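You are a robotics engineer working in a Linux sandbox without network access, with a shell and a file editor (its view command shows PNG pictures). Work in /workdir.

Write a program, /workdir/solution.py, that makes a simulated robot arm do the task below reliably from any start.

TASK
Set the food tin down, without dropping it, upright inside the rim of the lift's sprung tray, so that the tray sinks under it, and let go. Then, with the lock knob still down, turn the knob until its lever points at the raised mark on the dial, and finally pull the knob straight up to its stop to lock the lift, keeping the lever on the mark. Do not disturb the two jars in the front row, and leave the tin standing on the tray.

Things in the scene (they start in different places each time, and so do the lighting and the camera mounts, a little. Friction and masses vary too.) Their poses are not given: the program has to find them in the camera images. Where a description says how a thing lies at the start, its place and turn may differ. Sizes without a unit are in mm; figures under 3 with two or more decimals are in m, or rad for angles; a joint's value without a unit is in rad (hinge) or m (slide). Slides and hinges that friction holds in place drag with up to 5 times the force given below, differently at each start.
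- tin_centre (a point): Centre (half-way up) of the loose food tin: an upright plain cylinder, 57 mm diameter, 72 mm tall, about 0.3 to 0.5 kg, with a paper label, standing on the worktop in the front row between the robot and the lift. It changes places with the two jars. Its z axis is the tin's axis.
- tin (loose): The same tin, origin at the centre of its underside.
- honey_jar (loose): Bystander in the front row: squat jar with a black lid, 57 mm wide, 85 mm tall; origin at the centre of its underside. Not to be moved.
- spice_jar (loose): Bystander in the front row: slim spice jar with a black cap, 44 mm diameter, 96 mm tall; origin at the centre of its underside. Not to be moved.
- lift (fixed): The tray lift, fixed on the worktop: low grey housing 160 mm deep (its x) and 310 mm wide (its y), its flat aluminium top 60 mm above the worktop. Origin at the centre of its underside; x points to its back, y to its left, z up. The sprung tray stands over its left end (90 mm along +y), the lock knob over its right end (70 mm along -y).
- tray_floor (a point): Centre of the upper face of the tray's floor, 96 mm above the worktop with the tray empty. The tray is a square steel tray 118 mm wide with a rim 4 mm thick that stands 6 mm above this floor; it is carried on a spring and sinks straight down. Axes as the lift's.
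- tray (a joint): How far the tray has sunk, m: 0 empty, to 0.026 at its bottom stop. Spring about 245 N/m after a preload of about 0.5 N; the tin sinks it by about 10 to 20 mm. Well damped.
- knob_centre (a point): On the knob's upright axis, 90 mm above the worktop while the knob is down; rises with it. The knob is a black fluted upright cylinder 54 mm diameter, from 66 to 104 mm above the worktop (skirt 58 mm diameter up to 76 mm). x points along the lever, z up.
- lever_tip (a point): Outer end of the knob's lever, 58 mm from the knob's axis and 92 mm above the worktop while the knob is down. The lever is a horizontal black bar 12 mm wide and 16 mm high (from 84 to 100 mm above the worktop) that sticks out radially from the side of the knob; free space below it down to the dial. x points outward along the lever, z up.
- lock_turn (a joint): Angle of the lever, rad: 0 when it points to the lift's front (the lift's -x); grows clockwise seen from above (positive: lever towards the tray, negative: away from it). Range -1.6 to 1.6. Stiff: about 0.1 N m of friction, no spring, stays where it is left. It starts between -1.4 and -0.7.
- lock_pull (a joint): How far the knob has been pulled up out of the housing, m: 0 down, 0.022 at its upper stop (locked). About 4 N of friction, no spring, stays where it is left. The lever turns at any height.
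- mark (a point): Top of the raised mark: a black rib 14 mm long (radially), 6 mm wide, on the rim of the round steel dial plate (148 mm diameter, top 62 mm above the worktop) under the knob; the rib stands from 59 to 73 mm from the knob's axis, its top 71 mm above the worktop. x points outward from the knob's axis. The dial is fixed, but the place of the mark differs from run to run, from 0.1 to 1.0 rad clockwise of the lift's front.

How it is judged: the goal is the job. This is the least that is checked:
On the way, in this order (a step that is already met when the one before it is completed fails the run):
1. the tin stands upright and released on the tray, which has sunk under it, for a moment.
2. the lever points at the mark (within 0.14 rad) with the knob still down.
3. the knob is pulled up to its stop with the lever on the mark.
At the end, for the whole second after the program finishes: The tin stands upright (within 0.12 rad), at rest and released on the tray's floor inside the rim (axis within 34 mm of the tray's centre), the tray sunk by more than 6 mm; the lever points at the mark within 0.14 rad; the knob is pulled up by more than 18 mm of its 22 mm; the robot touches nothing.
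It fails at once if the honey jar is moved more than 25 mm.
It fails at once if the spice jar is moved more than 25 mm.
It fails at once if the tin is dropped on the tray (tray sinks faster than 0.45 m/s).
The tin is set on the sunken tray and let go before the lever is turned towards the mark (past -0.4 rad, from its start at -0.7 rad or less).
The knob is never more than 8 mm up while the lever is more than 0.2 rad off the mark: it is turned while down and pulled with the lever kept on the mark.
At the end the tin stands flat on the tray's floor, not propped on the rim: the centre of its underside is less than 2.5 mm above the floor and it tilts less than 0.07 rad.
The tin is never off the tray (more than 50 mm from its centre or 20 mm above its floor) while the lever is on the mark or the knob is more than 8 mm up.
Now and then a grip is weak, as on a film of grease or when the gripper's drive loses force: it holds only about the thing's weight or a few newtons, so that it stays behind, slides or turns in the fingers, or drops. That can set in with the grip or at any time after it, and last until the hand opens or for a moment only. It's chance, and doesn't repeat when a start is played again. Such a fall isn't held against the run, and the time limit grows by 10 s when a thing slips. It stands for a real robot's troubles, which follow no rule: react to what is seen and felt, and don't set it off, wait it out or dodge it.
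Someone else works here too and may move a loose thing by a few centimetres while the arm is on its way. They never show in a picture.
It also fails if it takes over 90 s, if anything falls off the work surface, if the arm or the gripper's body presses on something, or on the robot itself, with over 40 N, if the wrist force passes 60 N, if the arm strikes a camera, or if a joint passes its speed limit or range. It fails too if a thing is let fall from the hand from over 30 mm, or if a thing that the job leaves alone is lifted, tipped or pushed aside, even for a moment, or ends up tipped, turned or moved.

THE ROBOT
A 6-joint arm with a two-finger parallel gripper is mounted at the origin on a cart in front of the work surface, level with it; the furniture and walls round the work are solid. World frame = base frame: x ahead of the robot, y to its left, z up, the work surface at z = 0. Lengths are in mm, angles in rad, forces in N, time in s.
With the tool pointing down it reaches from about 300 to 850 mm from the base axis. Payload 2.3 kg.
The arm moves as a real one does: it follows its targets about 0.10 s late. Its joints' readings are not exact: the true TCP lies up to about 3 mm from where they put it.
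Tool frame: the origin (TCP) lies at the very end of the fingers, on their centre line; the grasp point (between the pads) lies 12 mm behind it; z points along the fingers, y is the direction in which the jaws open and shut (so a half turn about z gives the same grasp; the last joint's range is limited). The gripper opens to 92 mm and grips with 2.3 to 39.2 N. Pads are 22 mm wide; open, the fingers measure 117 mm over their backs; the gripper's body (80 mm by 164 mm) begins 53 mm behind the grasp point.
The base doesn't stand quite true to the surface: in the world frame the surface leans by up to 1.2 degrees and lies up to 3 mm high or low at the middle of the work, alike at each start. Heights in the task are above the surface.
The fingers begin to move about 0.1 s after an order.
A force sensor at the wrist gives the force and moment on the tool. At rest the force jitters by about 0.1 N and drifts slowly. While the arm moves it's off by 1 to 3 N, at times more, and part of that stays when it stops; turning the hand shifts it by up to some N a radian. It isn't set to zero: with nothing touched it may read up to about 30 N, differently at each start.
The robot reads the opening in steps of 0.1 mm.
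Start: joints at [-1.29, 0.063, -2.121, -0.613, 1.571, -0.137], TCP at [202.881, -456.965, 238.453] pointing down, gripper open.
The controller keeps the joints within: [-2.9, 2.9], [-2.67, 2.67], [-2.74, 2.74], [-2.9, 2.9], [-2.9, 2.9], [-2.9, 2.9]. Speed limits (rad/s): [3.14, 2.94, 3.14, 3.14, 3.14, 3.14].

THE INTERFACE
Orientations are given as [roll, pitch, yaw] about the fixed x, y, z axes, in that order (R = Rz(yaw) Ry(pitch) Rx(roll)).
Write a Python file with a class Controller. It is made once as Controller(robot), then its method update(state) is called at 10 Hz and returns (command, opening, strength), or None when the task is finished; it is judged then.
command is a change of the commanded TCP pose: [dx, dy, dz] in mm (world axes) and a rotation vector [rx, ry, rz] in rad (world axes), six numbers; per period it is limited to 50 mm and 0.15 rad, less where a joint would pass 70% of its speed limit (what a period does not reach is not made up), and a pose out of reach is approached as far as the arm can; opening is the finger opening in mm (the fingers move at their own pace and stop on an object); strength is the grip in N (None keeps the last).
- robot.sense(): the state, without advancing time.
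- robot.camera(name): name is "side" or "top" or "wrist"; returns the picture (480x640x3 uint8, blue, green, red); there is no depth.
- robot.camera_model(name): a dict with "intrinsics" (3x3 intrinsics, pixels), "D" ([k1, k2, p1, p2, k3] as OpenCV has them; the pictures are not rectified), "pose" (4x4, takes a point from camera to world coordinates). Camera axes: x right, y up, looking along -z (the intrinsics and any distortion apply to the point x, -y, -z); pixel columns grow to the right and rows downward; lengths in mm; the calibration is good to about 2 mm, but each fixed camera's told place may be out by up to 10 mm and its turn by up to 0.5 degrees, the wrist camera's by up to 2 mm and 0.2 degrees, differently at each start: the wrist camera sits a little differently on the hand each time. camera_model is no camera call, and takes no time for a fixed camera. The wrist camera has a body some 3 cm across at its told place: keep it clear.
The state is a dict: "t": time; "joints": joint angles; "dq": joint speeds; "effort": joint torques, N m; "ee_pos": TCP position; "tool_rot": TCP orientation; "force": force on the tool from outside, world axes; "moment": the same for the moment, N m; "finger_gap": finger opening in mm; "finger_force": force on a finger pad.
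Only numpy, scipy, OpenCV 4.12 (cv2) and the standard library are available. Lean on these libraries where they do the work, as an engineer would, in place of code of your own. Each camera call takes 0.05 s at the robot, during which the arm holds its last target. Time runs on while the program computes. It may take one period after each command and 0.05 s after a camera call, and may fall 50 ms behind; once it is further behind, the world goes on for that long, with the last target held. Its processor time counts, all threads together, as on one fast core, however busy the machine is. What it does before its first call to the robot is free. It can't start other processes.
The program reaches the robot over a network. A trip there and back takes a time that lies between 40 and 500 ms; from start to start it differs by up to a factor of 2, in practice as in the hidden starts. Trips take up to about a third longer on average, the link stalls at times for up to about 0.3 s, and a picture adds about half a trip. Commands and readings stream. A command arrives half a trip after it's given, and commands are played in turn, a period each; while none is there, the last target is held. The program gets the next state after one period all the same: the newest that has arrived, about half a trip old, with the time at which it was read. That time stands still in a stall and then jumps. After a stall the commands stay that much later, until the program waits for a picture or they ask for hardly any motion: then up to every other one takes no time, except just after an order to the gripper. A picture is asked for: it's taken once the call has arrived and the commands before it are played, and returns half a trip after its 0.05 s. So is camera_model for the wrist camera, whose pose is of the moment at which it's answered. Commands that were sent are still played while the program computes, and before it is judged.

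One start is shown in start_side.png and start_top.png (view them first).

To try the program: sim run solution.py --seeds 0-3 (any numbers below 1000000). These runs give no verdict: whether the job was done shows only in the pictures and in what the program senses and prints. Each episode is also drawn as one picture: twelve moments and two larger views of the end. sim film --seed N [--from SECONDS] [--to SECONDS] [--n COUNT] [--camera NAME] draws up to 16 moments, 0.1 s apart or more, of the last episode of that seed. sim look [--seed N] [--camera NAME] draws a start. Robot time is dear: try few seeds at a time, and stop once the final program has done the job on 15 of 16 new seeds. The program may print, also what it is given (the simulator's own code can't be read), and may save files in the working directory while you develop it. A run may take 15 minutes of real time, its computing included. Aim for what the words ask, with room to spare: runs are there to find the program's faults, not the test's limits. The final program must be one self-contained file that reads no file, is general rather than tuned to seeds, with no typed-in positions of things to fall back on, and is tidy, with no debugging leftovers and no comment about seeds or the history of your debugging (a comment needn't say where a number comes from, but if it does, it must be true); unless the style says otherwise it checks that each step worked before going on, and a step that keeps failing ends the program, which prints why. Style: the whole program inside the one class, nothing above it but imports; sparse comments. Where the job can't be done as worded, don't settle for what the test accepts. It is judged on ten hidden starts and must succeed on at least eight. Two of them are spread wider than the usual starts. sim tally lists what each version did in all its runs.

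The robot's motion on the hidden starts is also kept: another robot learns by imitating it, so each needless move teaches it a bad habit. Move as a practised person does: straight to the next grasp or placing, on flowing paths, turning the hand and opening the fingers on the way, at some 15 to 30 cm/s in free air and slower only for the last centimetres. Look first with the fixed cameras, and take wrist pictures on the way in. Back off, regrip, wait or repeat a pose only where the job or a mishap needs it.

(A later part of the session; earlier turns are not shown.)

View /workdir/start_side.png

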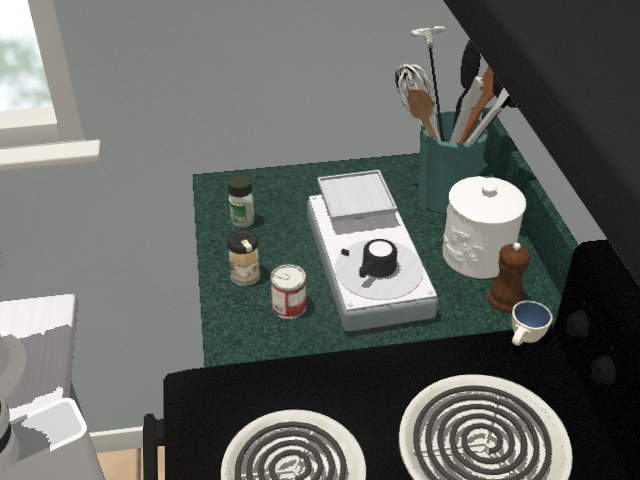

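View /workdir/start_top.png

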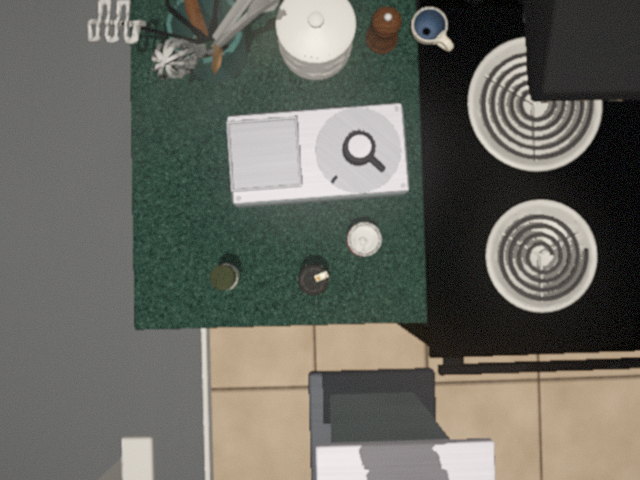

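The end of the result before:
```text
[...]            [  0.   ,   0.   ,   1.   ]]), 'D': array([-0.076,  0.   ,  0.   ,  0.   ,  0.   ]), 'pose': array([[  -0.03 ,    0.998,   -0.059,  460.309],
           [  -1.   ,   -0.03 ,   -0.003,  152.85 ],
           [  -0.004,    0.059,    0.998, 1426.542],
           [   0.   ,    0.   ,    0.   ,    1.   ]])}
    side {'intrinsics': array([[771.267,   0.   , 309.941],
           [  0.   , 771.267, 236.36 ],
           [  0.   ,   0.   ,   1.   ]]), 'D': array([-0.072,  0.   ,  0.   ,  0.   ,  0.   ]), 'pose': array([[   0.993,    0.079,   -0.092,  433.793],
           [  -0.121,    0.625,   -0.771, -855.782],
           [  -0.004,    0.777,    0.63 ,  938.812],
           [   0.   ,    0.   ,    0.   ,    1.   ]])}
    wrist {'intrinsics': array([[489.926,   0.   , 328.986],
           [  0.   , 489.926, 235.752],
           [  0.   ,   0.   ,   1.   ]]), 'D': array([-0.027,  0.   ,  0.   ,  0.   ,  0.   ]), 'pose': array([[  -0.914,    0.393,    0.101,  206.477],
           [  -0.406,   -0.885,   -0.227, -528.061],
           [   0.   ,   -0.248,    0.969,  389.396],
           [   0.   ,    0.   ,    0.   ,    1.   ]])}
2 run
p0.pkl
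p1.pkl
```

```bash
cd /workdir; cat > util.py <<'E'
import numpy as np, cv2, pickle
def proj(m,P):
    T=m['pose'];P=np.asarray(P,float);q=(P-T[:3,3])@T[:3,:3]
    x=q[...,0]/-q[...,2];y=q[...,1]/q[...,2]
    f=1+m['D'][0]*(x*x+y*y);K=m['intrinsics']
    return np.stack([K[0,0]*x*f+K[0,2],K[1,1]*y*f+K[1,2]],-1)
def ray(m,uv):
    n=cv2.undistortPoints(np.array([[uv]],float),m['intrinsics'],m['D'])[0,0]
    return m['pose'][:3,3],m['pose'][:3,:3]@[n[0],-n[1],-1]
def tri(m1,u1,m2,u2):
    o1,d1=ray(m1,u1);o2,d2=ray(m2,u2)
    t=np.linalg.lstsq(np.c_[d1,-d2],o2-o1,rcond=None)[0]
    return (o1+t[0]*d1).round(),(o2+t[1]*d2).round()
def ortho(im,m,x0,x1,y0,y1,z,s=1):
    X,Y=np.meshgrid(np.arange(x1,x0,-s),np.arange(y1,y0,-s),indexing='ij')
    uv=proj(m,np.stack([X,Y,X*0+z],-1)).astype('f4')
    return cv2.remap(im,uv,None,cv2.INTER_LINEAR)
E
python3 -c "
from util import *
d=pickle.load(open('data/p1.pkl','rb'))
t,s=d['top'][1],d['side'][1]
print('whisk',tri(t,(166,52),s,(435,70)))
print('masher',tri(t,(105,18),s,(452,22)))
print('spoon',tri(t,(208,52),s,(443,92)))
print('canister',tri(t,(310,16),s,(507,182)))
print('mill',tri(t,(385,14),s,(533,241)))
print('knob',tri(t,(298,146),s,(386,205)))
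print('tin',tri(t,(374,275),s,(265,279)))
print('tray',tri(t,(203,166),s,(356,158)))
cv2.imwrite('m.png',np.hstack([ortho(*d['top'],300,850,-150,550,72,.75),ortho(*d['side'],300,850,-150,550,72,.75)]))
"
```

View /workdir/m.png

```text
whisk (array([785., 368., 239.]), array([793., 367., 241.]))
masher (array([822., 446., 292.]), array([838., 444., 297.]))
spoon (array([786., 307., 229.]), array([793., 305., 231.]))
canister (array([867., 151., 138.]), array([877., 149., 141.]))
mill (array([876.,  27., 112.]), array([886.,  25., 116.]))
knob (array([662., 175.,  88.]), array([674., 174.,  90.]))
tin (array([443.,  50.,  55.]), array([452.,  50.,  55.]))
tray (array([633., 336.,  76.]), array([647., 335.,  78.]))
```

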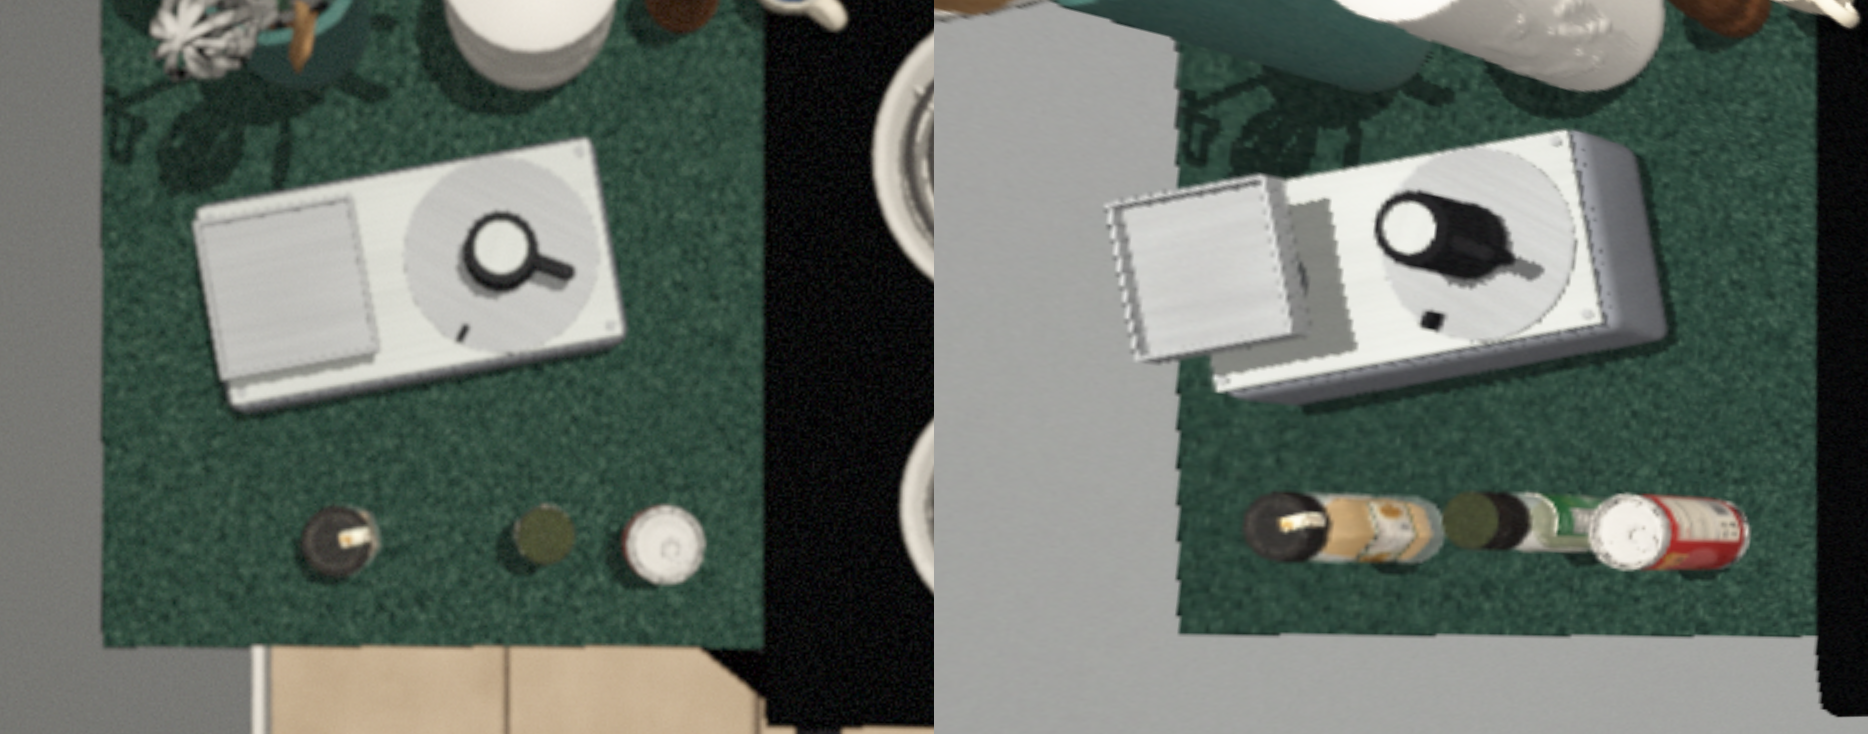

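```bash
cd /workdir; cat > base.py <<'E'
import cv2
import numpy as np
from scipy.ndimage import gaussian_filter1d
from scipy.optimize import least_squares
from scipy.spatial.transform import Rotation
import pickle,os,time

class Controller:
    def __init__(self, robot):
        cv2.setNumThreads(1)
        self.robot = robot
        self.opening, self.strength = 92.0, 39.0
        self.steps = self.job()
        self.log=[]
    def update(self, state):
        self.state = state
        self.log.append((state,getattr(self,'pose',None)))
        return next(self.steps, None)
    @staticmethod
    def unit(a):
        return np.stack([np.cos(a), np.sin(a), 0 * a], -1)
    @staticmethod
    def project(cam, points):
        q = (points - cam["pose"][:3, 3]) @ cam["pose"][:3, :3]
        n = q[..., :2] / q[..., 2:] * [-1, 1]
        n *= 1 + cam["D"][0] * (n * n).sum(-1, keepdims=True)
        k = cam["intrinsics"]
        return (n * np.diag(k)[:2] + k[:2, 2]).astype(np.float32)
    def sample(self, cam, points, layer="grey"):
        uv = self.project(cam, points)
        out = cv2.remap(cam[layer], uv.reshape(-1, uv.shape[-2], 2), None, cv2.INTER_LINEAR)
        return out.reshape(uv.shape[:-1] + cam[layer].shape[2:])
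    def plan_view(self, cam, centre, half, step, layer="grey"):
        t = np.arange(-half, half + step / 2, step)
        grid = centre + np.stack(np.meshgrid(t, t, [0.0], indexing="ij"), -1)[:, :, 0]
        return grid, self.sample(cam, grid, layer)
    def picture(self,name):
        image=self.robot.camera(name)
        cam=dict(self.robot.camera_model(name))
        cam['colour']=image.astype('f4');cam['grey']=cam['colour'].min(2)
        return cam
    def survey(self,cam):
        step=2.
        grid,v=self.plan_view(cam,np.array([600.,150,104]),340,step)
        t=np.arange(-44,45,step);r=np.hypot(*np.meshgrid(t,t))
        tpl=cv2.GaussianBlur(((r<19)|(r>28)).astype('f4'),(0,0),.8)
        sc=cv2.filter2D(v,-1,(tpl-tpl.mean())/np.abs(tpl-tpl.mean()).sum()*2)
        i=np.unravel_index(sc.argmax(),sc.shape);knob=grid[i]
        a=np.arange(-.9,.9,.005)[:,None,None];y=np.arange(-70,210,5.)[None,None]
        side=np.array([-1,1.])[None,:,None]
        def at(w): return self.sample(cam,knob*[1,1,0]+[0,0,60]+self.unit(a)*(side*w)[...,None]+self.unit(a+np.pi/2)*y[...,None])
        psi=a.ravel()[(at(76)-at(84)).mean((1,2)).argmax()]
        grid,v=self.plan_view(cam,np.array([550.,150,72]),340,step)
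        tpl=np.where(r<26,1/(r<26).sum(),0)-np.where((r>33)&(r<42),1/((r>33)&(r<42)).sum(),0)
        sc=cv2.filter2D(v,-1,tpl)
        sc[((grid-knob)@self.unit(psi)>-95)|(grid[...,0]<330)]=-1
        tin=grid[np.unravel_index(sc.argmax(),sc.shape)]
        a=np.arange(-1.7,1.7,.01)
        d=self.sample(cam,knob*[1,1,0]+[0,0,92]+self.unit(psi+np.pi-a)[:,None]*np.arange(38,55,2.)[:,None]).mean(1)
        return knob,psi,tin,a[gaussian_filter1d(d,6).argmin()]
    def move(self,*legs):
        poses,times=[self.pose],[0.]
        for p,v in legs:
            p=np.array(p,float)
            times.append(times[-1]+max(np.linalg.norm((p-poses[-1])[:3])/v,abs(p[3]-poses[-1][3])/1.3,1e-3));poses.append(p)
        t=np.arange(-.2,times[-1]+.3,.1)
        k=np.linspace(-.2,.2,9);w=np.hanning(11)[1:-1];w/=w.sum()
        for ti in t[1:]:
            p=np.array([np.interp(ti+k,times,c)@w for c in np.transpose(poses)])
            d=p-self.pose;self.pose=p
            yield [*d[:3],0,0,d[3]],self.opening,self.strength
    def snap(self,name):
        im=self.robot.camera('wrist');s=self.robot.sense();m=self.robot.camera_model('wrist');s2=self.robot.sense()
        self.d[name]=(im,m,s,s2,self.pose.copy())
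        print(name,self.state['t'],s['t'],s2['t'],(s['ee_pos']-self.pose[:3]).round(2),(s2['ee_pos']-self.pose[:3]).round(2),s['force'].round(1),s['joints'].round(2))
    def job(self):
        s=self.state;self.pose=np.r_[s['ee_pos'],s['tool_rot'][2]]
        cam=self.picture('top');self.d={'top':cam}
        t0=time.process_time();knob,psi,tin,th=self.survey(cam);print(knob,psi,tin,th,time.process_time()-t0)
        self.d['est']=knob,psi,tin,th
        self.opening=80
        yield from self.move(([*tin[:2],135,-1.15],280));self.snap('tin')
        ex,ey=self.unit(psi),self.unit(psi+np.pi/2)
        tray=knob+160*ey
        yield from self.move(([*tin[:2],165,-1.15],280),([*tray[:2],165,psi],250));self.snap('tray')
        p=knob+70*ey-30*ex
        yield from self.move(([*p[:2],195,psi+.4],250));self.snap('mid')
        p=knob-45*self.unit(psi-th);self.opening=20
        yield from self.move(([*p[:2],125,psi-th],250));self.snap('lever')
        self.d['log']=self.log
        pickle.dump(self.d,open(f'data/h{int(knob[0])}_{int(knob[1])}.pkl','wb'))
E
python3 - <<'E'
import base,pickle,cv2,numpy as np
c=base.Controller(None)
d=pickle.load(open('data/p1.pkl','rb'))
for i in range(1,7):
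    cam=dict(d['top'][1]);cam['grey']=cv2.imread(f'pics/look_{i}.png').min(2).astype('f4')
    k,p,t,th=c.survey(cam);print(k,p,t,th,c.project(cam,np.array([k,t])).round().tolist())
E
```

```text
[658. 174. 104.] 0.18000000000000094 [442.  52.  72.] -1.0799999999999994 [[299.0, 147.0], [374.0, 276.0]]
[584.  30. 104.] -0.13999999999999935 [424. -16.  72.] -1.1099999999999994 [[387.0, 190.0], [414.0, 286.0]]
[586.  16. 104.] 0.03500000000000081 [450.  88.  72.] -0.7399999999999991 [[395.0, 188.0], [352.0, 272.0]]
[536. 110. 104.] -0.15499999999999936 [390. 108.  72.] -0.9499999999999993 [[339.0, 220.0], [341.0, 307.0]]
[564. 156. 104.] -0.05499999999999927 [404. 138.  72.] -1.1999999999999995 [[311.0, 203.0], [323.0, 299.0]]
[600.  36. 104.] -0.07499999999999929 [422. 100.  72.] -1.3399999999999996 [[383.0, 180.0], [346.0, 288.0]]
```

```bash
cd /workdir; sim run base.py --seeds 1-3; ls data pics
```

```text
seed 1: ran (9.37 s, 0.05 s of it while the program computed)
  peaks (forces smoothed over 0.04 s; joint_speed as a share of its limit): {'wrist_N': 0.8, 'joint_speed': 0.5}
  printed:
    [658. 174. 104.] 0.18000000000000094 [442.  52.  72.] -1.0799999999999994 0.03988326999999997
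    tin 2.7083 2.9917 3.125 [-0.85 -0.59  0.5 ] [-0.41 -0.6   0.88] [ 1.2 -9.1 -4.1] [-0.04  0.2  -2.44 -1.07  1.57  1.11]
    tray 5.025 5.2917 5.4417 [ 0.4  -1.05  0.98] [ 0.36 -1.07  1.43] [ 3.1 -2.1 -4.1] [ 0.39  0.68 -1.48 -0.58  1.57  0.21]
    mid 6.2333 6.5083 6.65 [-0.46  0.06  1.04] [-0.46  0.07 -0.13] [ 2.4 -0.4 -4. ] [ 0.26  0.52 -1.65 -0.59  1.57 -0.31]
    lever 7.65 7.8833 8.0083 [ 0.37 -0.72  0.22] [ 0.48 -0.72  0.79] [-1.4  1.3 -4.1] [ 0.1   0.64 -1.72 -0.79  1.57 -1.16]
seed 2: ran (8.62 s, 0.07 s of it while the program computed)
  peaks (forces smoothed over 0.04 s; joint_speed as a share of its limit): {'wrist_N': 0.81, 'joint_speed': 0.51}; upsets: ['tin was moved 19 mm at 2.1 s']
  printed:
    [608.  26. 104.] -0.16499999999999937 [442. -18.  72.] -1.0999999999999994 0.05198467000000001
    tin 2.5917 2.7917 2.8667 [-0.71 -0.4   0.54] [-0.53 -0.44  0.7 ] [ -0.1  -3.6 -13.8] [-0.2   0.2  -2.44 -1.07  1.57  0.95]
    tray 4.5667 4.7333 4.9417 [ 0.33 -1.17  1.35] [ 0.21 -1.02  1.39] [ -0.2  -1.8 -13.4] [ 0.18  0.57 -1.68 -0.68  1.57  0.34]
    mid 5.7333 5.9083 6.0083 [0.14 0.23 1.74] [-0.06  0.12  0.62] [ -0.9  -1.3 -13.6] [ 0.05  0.38 -1.87 -0.68  1.57 -0.18]
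    lever 7.0083 7.175 7.275 [-0.12 -0.53 -0.39] [ 0.17 -0.56  0.3 ] [ -2.2  -0.4 -13.6] [-0.14  0.49 -2.   -0.92  1.57 -1.07]
seed 3: ran (8.59 s, 0.07 s of it while the program computed)
  peaks (forces smoothed over 0.04 s; joint_speed as a share of its limit): {'wrist_N': 0.77, 'joint_speed': 0.41}; upsets: ['tin was moved 25 mm at 1.9 s']
  printed:
    [606.   8. 104.] 0.04000000000000081 [464.  82.  72.] -0.6899999999999991 0.051893290000000036
    tin 2.8 3.025 3.125 [-0.95 -0.7   0.38] [-0.84 -0.7   0.57] [ 4.5 -0.3  0.2] [ 0.03  0.26 -2.36 -1.04  1.57  1.18]
    tray 4.625 4.8417 4.9333 [ 0.56 -0.93  1.48] [ 0.48 -0.83  1.42] [2.4 0.5 0.1] [ 0.16  0.49 -1.82 -0.74  1.57  0.12]
    mid 5.75 5.95 6.0583 [0.21 0.1  1.48] [0.03 0.1  0.58] [ 2.1 -0.2  0.1] [ 0.01  0.33 -1.94 -0.71  1.57 -0.42]
    lever 6.9583 7.1583 7.25 [-0.7  -0.57 -0.96] [-0.28 -0.64  0.04] [ 1.8 -0.7 -0. ] [-0.16  0.48 -2.03 -0.93  1.57 -0.89]
seed 1 drawn, picture: /workdir/pics/film_5_1.png
seed 2 drawn, picture: /workdir/pics/film_5_2.png
seed 3 drawn, picture: /workdir/pics/film_5_3.png
3 run
data:
h606_8.pkl
h608_26.pkl
h658_174.pkl
p0.pkl
p1.pkl

pics:
film_5_1.png
film_5_2.png
film_5_3.png
look_1.png
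look_2.png
look_3.png
look_4.png
look_5.png
look_6.png
look_7.png
look_8.png
```

```bash
cd /workdir; python3 -c "
import cv2,numpy as np,pickle,glob
np.set_printoptions(precision=1,suppress=True,linewidth=150)
R=[]
for f in sorted(glob.glob('data/h*')):
    d=pickle.load(open(f,'rb'));R.append(np.hstack([d[k][0] for k in ('tin','tray','mid','lever')]))
cv2.imwrite('m.png',np.vstack(R))
for s,p in d['log'][1:]: print(round(s['t'],2),s['ee_pos'],p,s['force'],s['finger_gap'])
"
```

View /workdir/m.png

View /workdir/pics/film_5_1.png

```text
0.33 [ 202.8 -456.5  237.9] [ 203.4 -455.2  237.6   -1.2] [ 1.4 -9.1 -4.1] 91.839
0.41 [ 202.8 -456.5  237.9] [ 207.  -447.5  236.1   -1.2] [ 1.4 -9.1 -4.1] 91.839
0.52 [ 202.8 -456.4  238.2] [ 215.1 -430.2  232.6   -1.2] [ 1.  -9.2 -3.9] 89.661
0.62 [ 204.8 -452.9  237.8] [ 226.2 -406.7  227.8   -1.2] [ 0.9 -9.4 -4.1] 81.675
0.72 [ 210.7 -440.9  235. ] [ 237.9 -381.7  222.8   -1.2] [ 1.4 -9.7 -5.1] 80.223
0.82 [ 220.1 -420.3  230.6] [ 249.7 -356.8  217.7   -1.2] [ 1.1 -8.8 -4.6] 79.981
0.91 [ 230.4 -397.7  226.2] [ 261.4 -331.9  212.7   -1.2] [ 1.3 -8.2 -4.8] 79.981
1.02 [ 243.1 -370.3  220.9] [ 273.1 -307.   207.7   -1.2] [ 1.6 -9.7 -3.6] 79.981
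1.11 [ 253.9 -347.5  216.5] [ 284.8 -282.1  202.6   -1.2] [ 0.7 -8.7 -4.6] 79.981
1.2 [ 264.7 -324.7  211.9] [ 296.6 -257.1  197.6   -1.2] [ 1.5 -9.  -4.6] 79.981
1.31 [ 277.3 -297.7  206.4] [ 308.3 -232.2  192.5   -1.2] [ 1.  -8.6 -2.9] 79.981
1.42 [ 290.  -270.8  201. ] [ 320.  -207.3  187.5   -1.2] [ 2.2 -9.1 -4.3] 79.981
1.52 [ 301.7 -246.   196. ] [ 331.7 -182.4  182.4   -1.2] [ 1.6 -9.6 -3.8] 79.981
1.59 [ 310.5 -227.3  192.3] [ 343.5 -157.4  177.4   -1.2] [ 0.7 -7.6 -4.9] 79.981
1.72 [ 325.2 -196.3  186.4] [ 355.2 -132.5  172.3   -1.2] [ 0.8 -9.4 -4.4] 79.981
1.81 [ 335.9 -173.5  182.1] [ 366.9 -107.6  167.3   -1.2] [ 1.  -8.1 -3.3] 79.981
1.92 [ 348.6 -146.6  176.6] [378.6 -82.7 162.3  -1.2] [ 1.6 -8.9 -3.3] 79.981
2.02 [ 361.2 -119.6  171. ] [390.4 -57.8 157.2  -1.2] [ 1.2 -9.1 -4.5] 79.981
2.12 [371.2 -96.5 165.8] [402.1 -32.8 152.2  -1.2] [ 1.  -8.6 -4.6] 79.981
2.22 [382.2 -71.4 160.1] [413.8  -7.9 147.1  -1.2] [ 2.3 -8.9 -5. ] 79.981
2.32 [393.9 -46.6 155.1] [425.3  16.6 142.2  -1.2] [ 2.5 -8.7 -3.6] 79.981
2.41 [404.7 -23.9 150.5] [434.9  36.9 138.1  -1.2] [ 1.7 -9.6 -3.6] 79.981
2.51 [416.2   0.7 145.4] [440.3  48.5 135.7  -1.2] [ 1.3 -8.  -3.6] 79.981
2.62 [427.8  25.4 140.1] [441.9  51.8 135.   -1.2] [ 2.4 -8.3 -2.9] 79.981
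2.71 [435.1  40.9 136.6] [442.   52.  135.   -1.1] [ 2.  -9.3 -3.9] 79.981
3.23 [442.   51.4 136.2] [442.   52.  136.5  -1.1] [ 1.7 -9.  -4.2] 79.981
3.33 [442.2  51.4 136.3] [442.7  53.  143.8  -1.1] [ 1.4 -8.8 -4.1] 79.981
3.42 [442.1  51.4 136.6] [446.7  58.9 155.1  -1.1] [ 1.8 -8.6 -4.2] 79.981
3.52 [441.3  51.7 139.3] [455.9  72.7 163.1  -1.1] [ 0.6 -9.2 -4.8] 79.981
3.62 [444.6  55.7 150.5] [468.9  92.1 165.   -1. ] [ 1.6 -9.5 -5.4] 79.981
3.73 [452.3  64.9 161.8] [482.8 112.8 165.   -0.9] [ 2.2 -8.8 -4.8] 79.981
3.83 [464.2  81.2 168.6] [496.7 133.6 165.   -0.8] [ 2.2 -9.  -4.1] 79.981
3.92 [476.7  99.7 169.4] [510.6 154.3 165.   -0.7] [ 1.1 -7.6 -5.3] 79.981
4.01 [488.9 118.9 167.7] [524.5 175.1 165.   -0.6] [ 2.1 -7.  -5.3] 79.981
4.12 [504.7 143.2 166.6] [538.5 195.9 165.   -0.5] [ 2.9 -7.5 -4. ] 79.981
4.19 [514.  157.1 166.7] [552.4 216.6 165.   -0.4] [ 2.7 -7.4 -4.3] 79.981
4.33 [532.7 184.8 166.9] [566.3 237.4 165.   -0.3] [ 3.8 -6.2 -4. ] 79.981
4.42 [545.5 203.8 167. ] [580.2 258.2 165.   -0.2] [ 4.1 -5.8 -3.6] 79.981
4.51 [557.5 221.6 166.9] [594.2 278.9 165.   -0.1] [ 3.7 -4.5 -3.7] 79.981
4.62 [572.  243.5 166.9] [608.  299.5 165.    0. ] [ 4.3 -4.5 -3.8] 79.981
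4.72 [586.1 264.3 167.1] [619.8 317.2 165.    0.1] [ 4.3 -4.6 -3.9] 79.981
4.83 [601.2 286.8 167. ] [626.9 327.8 165.    0.2] [ 3.8 -2.7 -4.7] 79.981
4.92 [614.4 306.2 167. ] [629.2 331.2 165.    0.2] [ 3.3 -2.4 -4.9] 79.981
5.03 [624.7 321.3 166.9] [629.4 331.4 165.    0.2] [ 3.6 -2.4 -4. ] 79.981
5.55 [629.6 330.5 166.4] [629.2 330.1 165.4   0.2] [ 3.4 -2.1 -3.9] 79.981
5.65 [629.5 330.6 166.4] [628.1 322.8 167.7   0.2] [ 3.2 -2.  -4.2] 79.981
5.75 [629.1 330.3 166.1] [625.8 306.6 172.9   0.3] [ 3.4 -0.9 -4.2] 79.981
5.86 [627.2 324.1 166.3] [622.6 284.2 180.1   0.4] [ 3.4 -1.4 -4.5] 79.981
5.95 [625.1 311.1 169.9] [619.4 262.  187.2   0.5] [ 2.2 -0.8 -5.1] 79.981
6.04 [622.4 292.6 176.1] [617.1 245.9 192.3   0.5] [ 3.  -2.5 -3.5] 79.981
6.12 [620.4 277.5 182.1] [616.1 238.7 194.6   0.6] [ 2.8  0.  -4.2] 79.981
6.23 [617.7 256.8 189.1] [616.  237.5 195.    0.6] [ 1.9  0.2 -3.9] 79.981
6.74 [615.5 237.6 194.7] [616.2 236.4 194.3   0.6] [ 2.1 -0.2 -4. ] 79.981
6.84 [615.6 237.6 194.8] [617.9 230.1 190.1   0.6] [ 2.   0.  -4.3] 79.981
6.93 [616.2 236.9 195.1] [621.7 216.1 180.9   0.7] [ 1.5  0.2 -4.2] 77.19800000000001
7.06 [618.9 231.6 193.5] [626.8 196.8 168.2   0.8] [ 1.7  0.3 -4. ] 62.678
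7.15 [622.  221.  186.9] [632.2 176.5 154.9   1. ] [ 1.   2.4 -3.5] 50.699
7.26 [626.7 201.7 173.7] [637.4 156.9 141.9   1.1] [ 0.7 -0.1 -4.3] 36.542
7.35 [631.2 182.9 160.6] [641.5 141.4 131.7   1.2] [-1.3  0.1 -3.7] 24.805
7.42 [634.6 169.3 151.3] [643.7 133.3 126.4   1.2] [-0.1  0.6 -4.4] 21.175
7.52 [639.1 150.9 138.7] [644.2 131.2 125.1   1.3] [-1.1  0.8 -3.8] 20.086
7.65 [642.9 134.8 127.3] [644.2 131.2 125.    1.3] [-1.4 -0.  -4.3] 19.965
```

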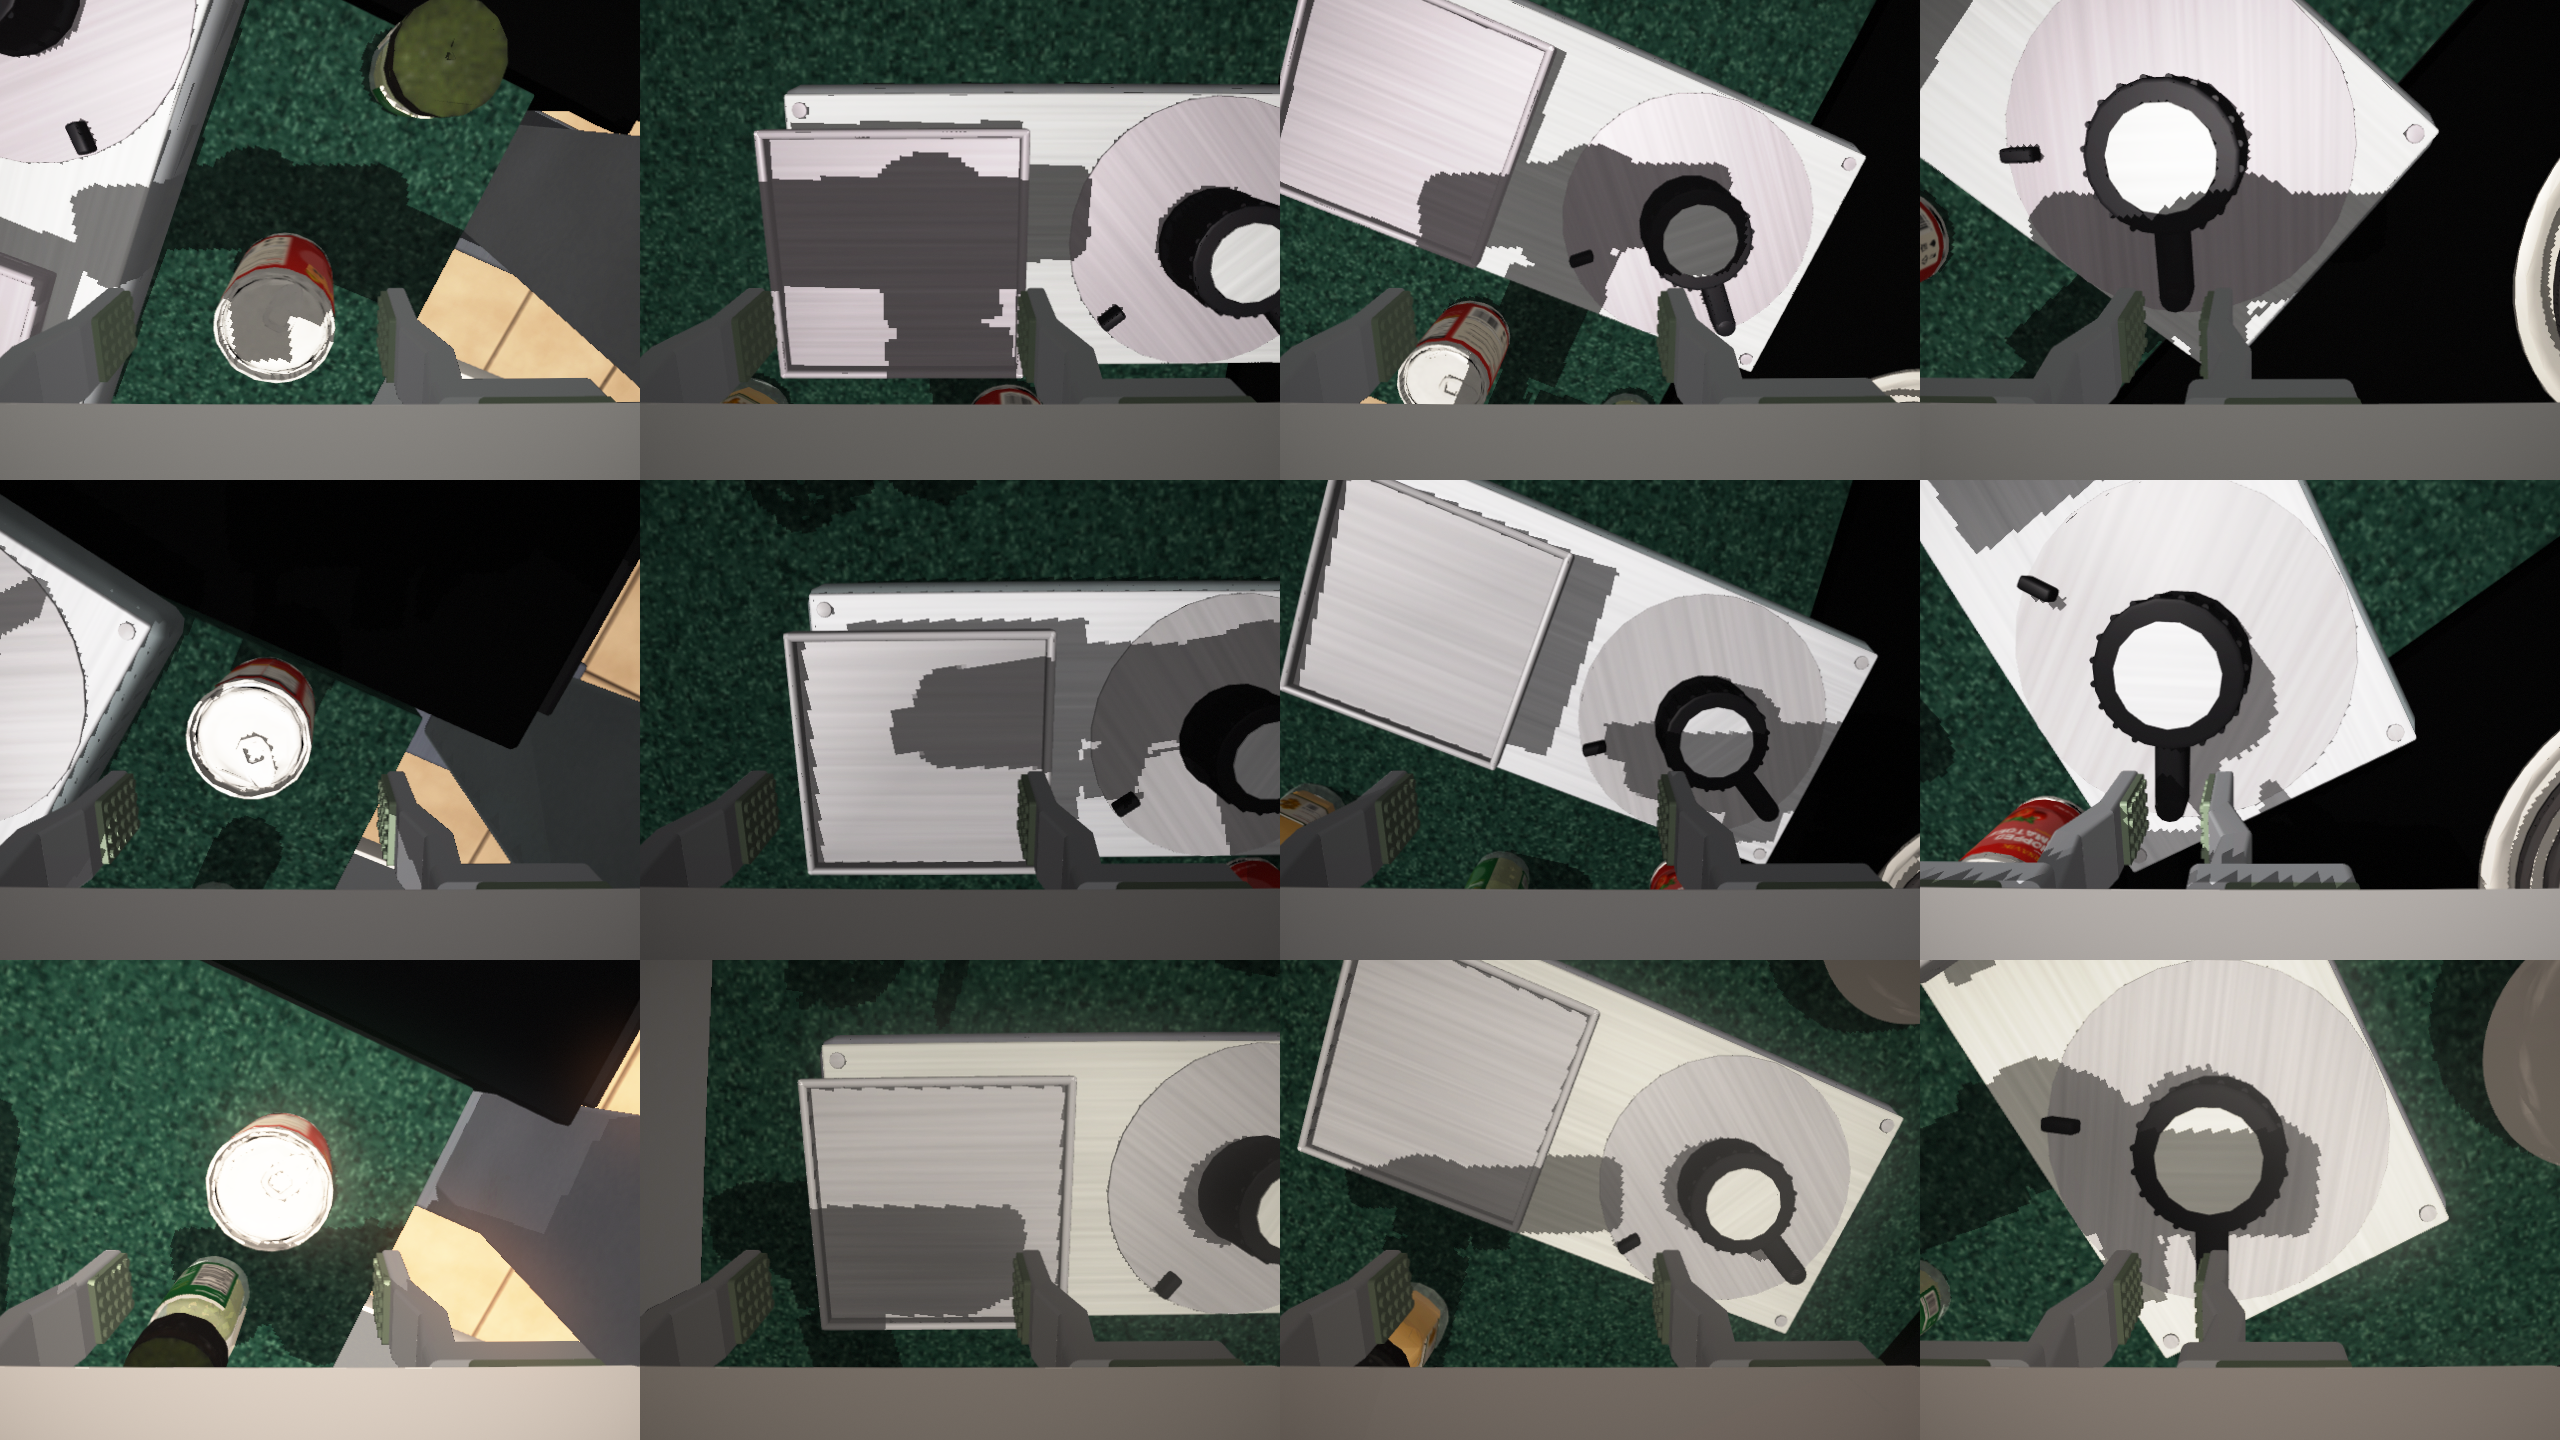

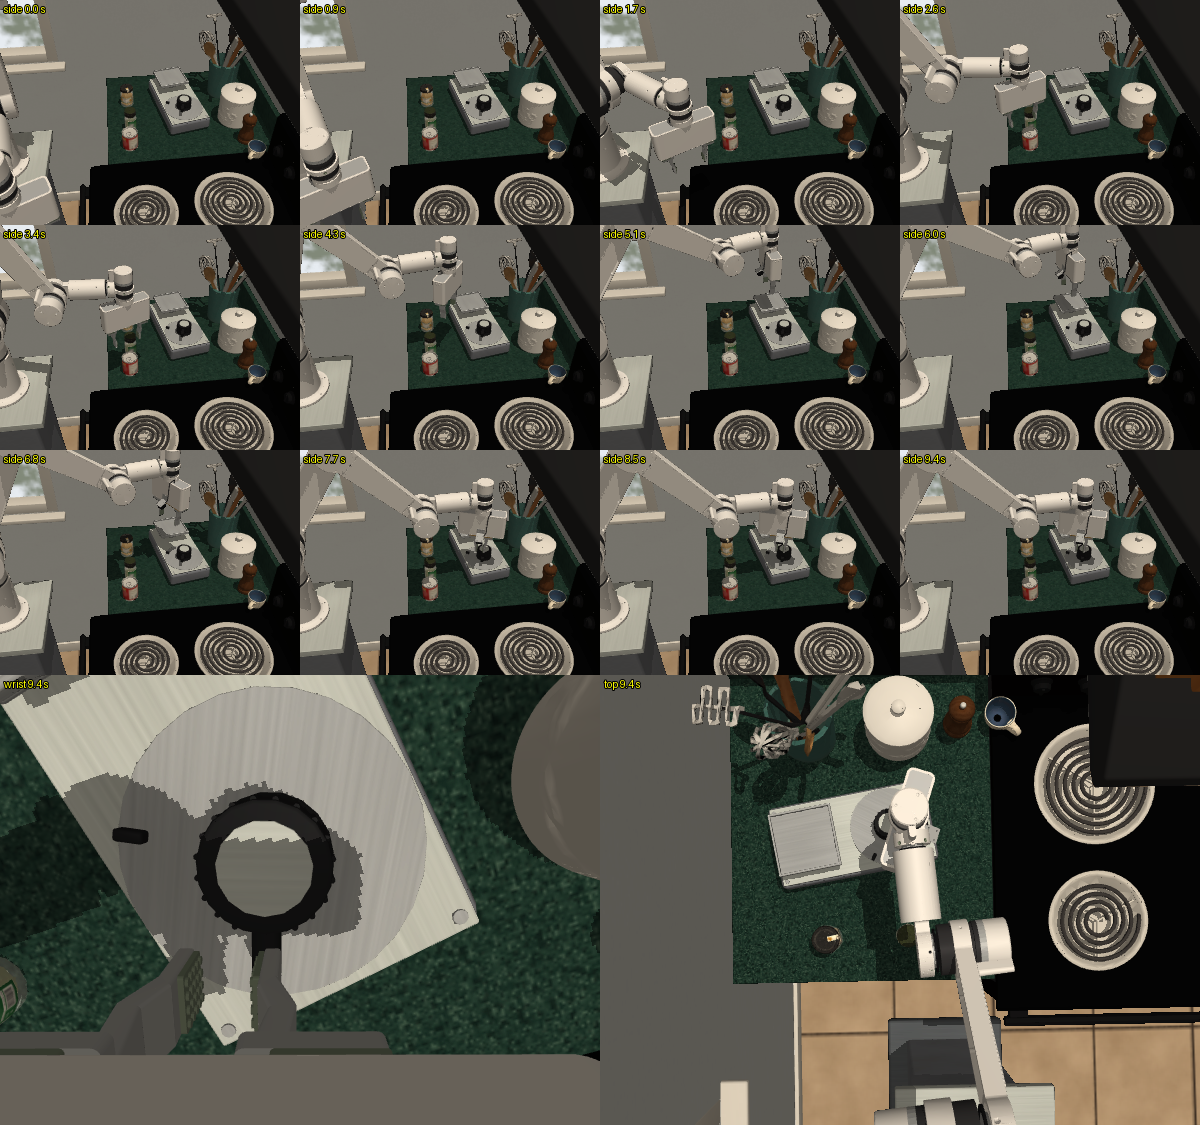

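```bash
cd /workdir; cat > t1.py <<'E'
import base,pickle,cv2,numpy as np,glob,time
from scipy.spatial.transform import Rotation as Ro
np.set_printoptions(precision=2,suppress=True,linewidth=150)
c=base.Controller(None)
def mk(e):
    cam=dict(e[1]);cam['colour']=e[0].astype('f4');cam['grey']=cam['colour'].min(2);return cam
def grain(cam,centre,half):
    g,v=c.plan_view(cam,centre,half,1.5,'colour')
    v=cv2.GaussianBlur(v,(0,0),.8)
    l=np.log(v[...,1]+5);ok=((v[...,1]>1.15*v[...,2])&(v[...,1]>15)).astype('u1')
    ok=cv2.erode(ok,np.ones((5,5)))
    return np.clip(l-cv2.GaussianBlur(l,(0,0),3),-.15,.15)*ok
ims=[]
for f in sorted(glob.glob('data/h*')):
    d=pickle.load(open(f,'rb'));knob,psi,tin,th=d['est']
    for k in ('tin','tray','mid','lever'):
        cam=mk(d[k]);s=d[k][3]
        T=np.eye(4);T[:3,:3]=Ro.from_euler('xyz',s['tool_rot']).as_matrix();T[:3,3]=s['ee_pos']
        H=np.linalg.inv(T)@cam['pose']
        s=d[k][2];T2=np.eye(4);T2[:3,:3]=Ro.from_euler('xyz',s['tool_rot']).as_matrix();T2[:3,3]=s['ee_pos']
        t0=time.time()
        ce=s['ee_pos']*[1,1,0]
        a=grain(cam,ce,150);b=grain(d['top'],ce,180)
        sc=cv2.matchTemplate(b,a,cv2.TM_CCORR_NORMED);i=np.unravel_index(sc.argmax(),sc.shape)
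        print(f,k,H[:3,3],(T2@H)[:3,3]-cam['pose'][:3,3],(20-np.array(i))*1.5,sc.max().round(3),(sc.max()/sc.std()).round(1),round(time.time()-t0,3))
        ims.append(cv2.resize(np.clip(sc*800+100,0,255),(200,200),interpolation=0))
cv2.imwrite('m.png',np.vstack([np.hstack(ims[i:i+4]) for i in (0,4,8)]))
E
python3 t1.py
```

View /workdir/m.png

```text
data/h606_8.pkl tin [  66.67   25.6  -151.6 ] [ 0.    0.   -0.19] [0. 9.] 0.482 12.8 0.016
data/h606_8.pkl tray [  66.67   25.6  -151.6 ] [ 0.02 -0.16  0.07] [-1.5  7.5] 0.339 10.8 0.011
data/h606_8.pkl mid [  66.67   25.6  -151.6 ] [-0.07 -0.19  1.02] [-3.   4.5] 0.314 9.7 0.011
data/h606_8.pkl lever [  66.67   25.6  -151.51] [-0.03 -0.09 -1.15] [0. 6.] 0.204 6.7 0.009
data/h608_26.pkl tin [  66.67   25.61 -151.57] [-0.09  0.02 -0.17] [-9.  -1.5] 0.579 12.5 0.011
data/h608_26.pkl tray [  66.68   25.6  -151.59] [ 0.05 -0.21 -0.03] [-12.   -4.5] 0.43 11.5 0.01
data/h608_26.pkl mid [  66.68   25.6  -151.59] [-0.15 -0.17  1.27] [-10.5  -9. ] 0.333 10.3 0.011
data/h608_26.pkl lever [  66.67   25.6  -151.59] [ 0.01 -0.09 -0.78] [-7.5 -6. ] 0.424 10.3 0.01
data/h658_174.pkl tin [  66.66   25.62 -151.56] [-0.26  0.01 -0.39] [  9. -12.] 0.462 10.5 0.01
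data/h658_174.pkl tray [  66.68   25.6  -151.61] [ 0.07 -0.02 -0.48] [  4.5 -12. ] 0.292 9.9 0.01
data/h658_174.pkl mid [  66.66   25.6  -151.65] [-0.15 -0.22  1.26] [  4.5 -18. ] 0.353 9.9 0.009
data/h658_174.pkl lever [  66.67   25.6  -151.6 ] [ 0.08 -0.03 -0.62] [  9.  -16.5] 0.176 6.5 0.01
[ WARN:0@0.662] global loadsave.cpp:1063 imwrite_ Unsupported depth image for selected encoder is fallbacked to CV_8U.
```

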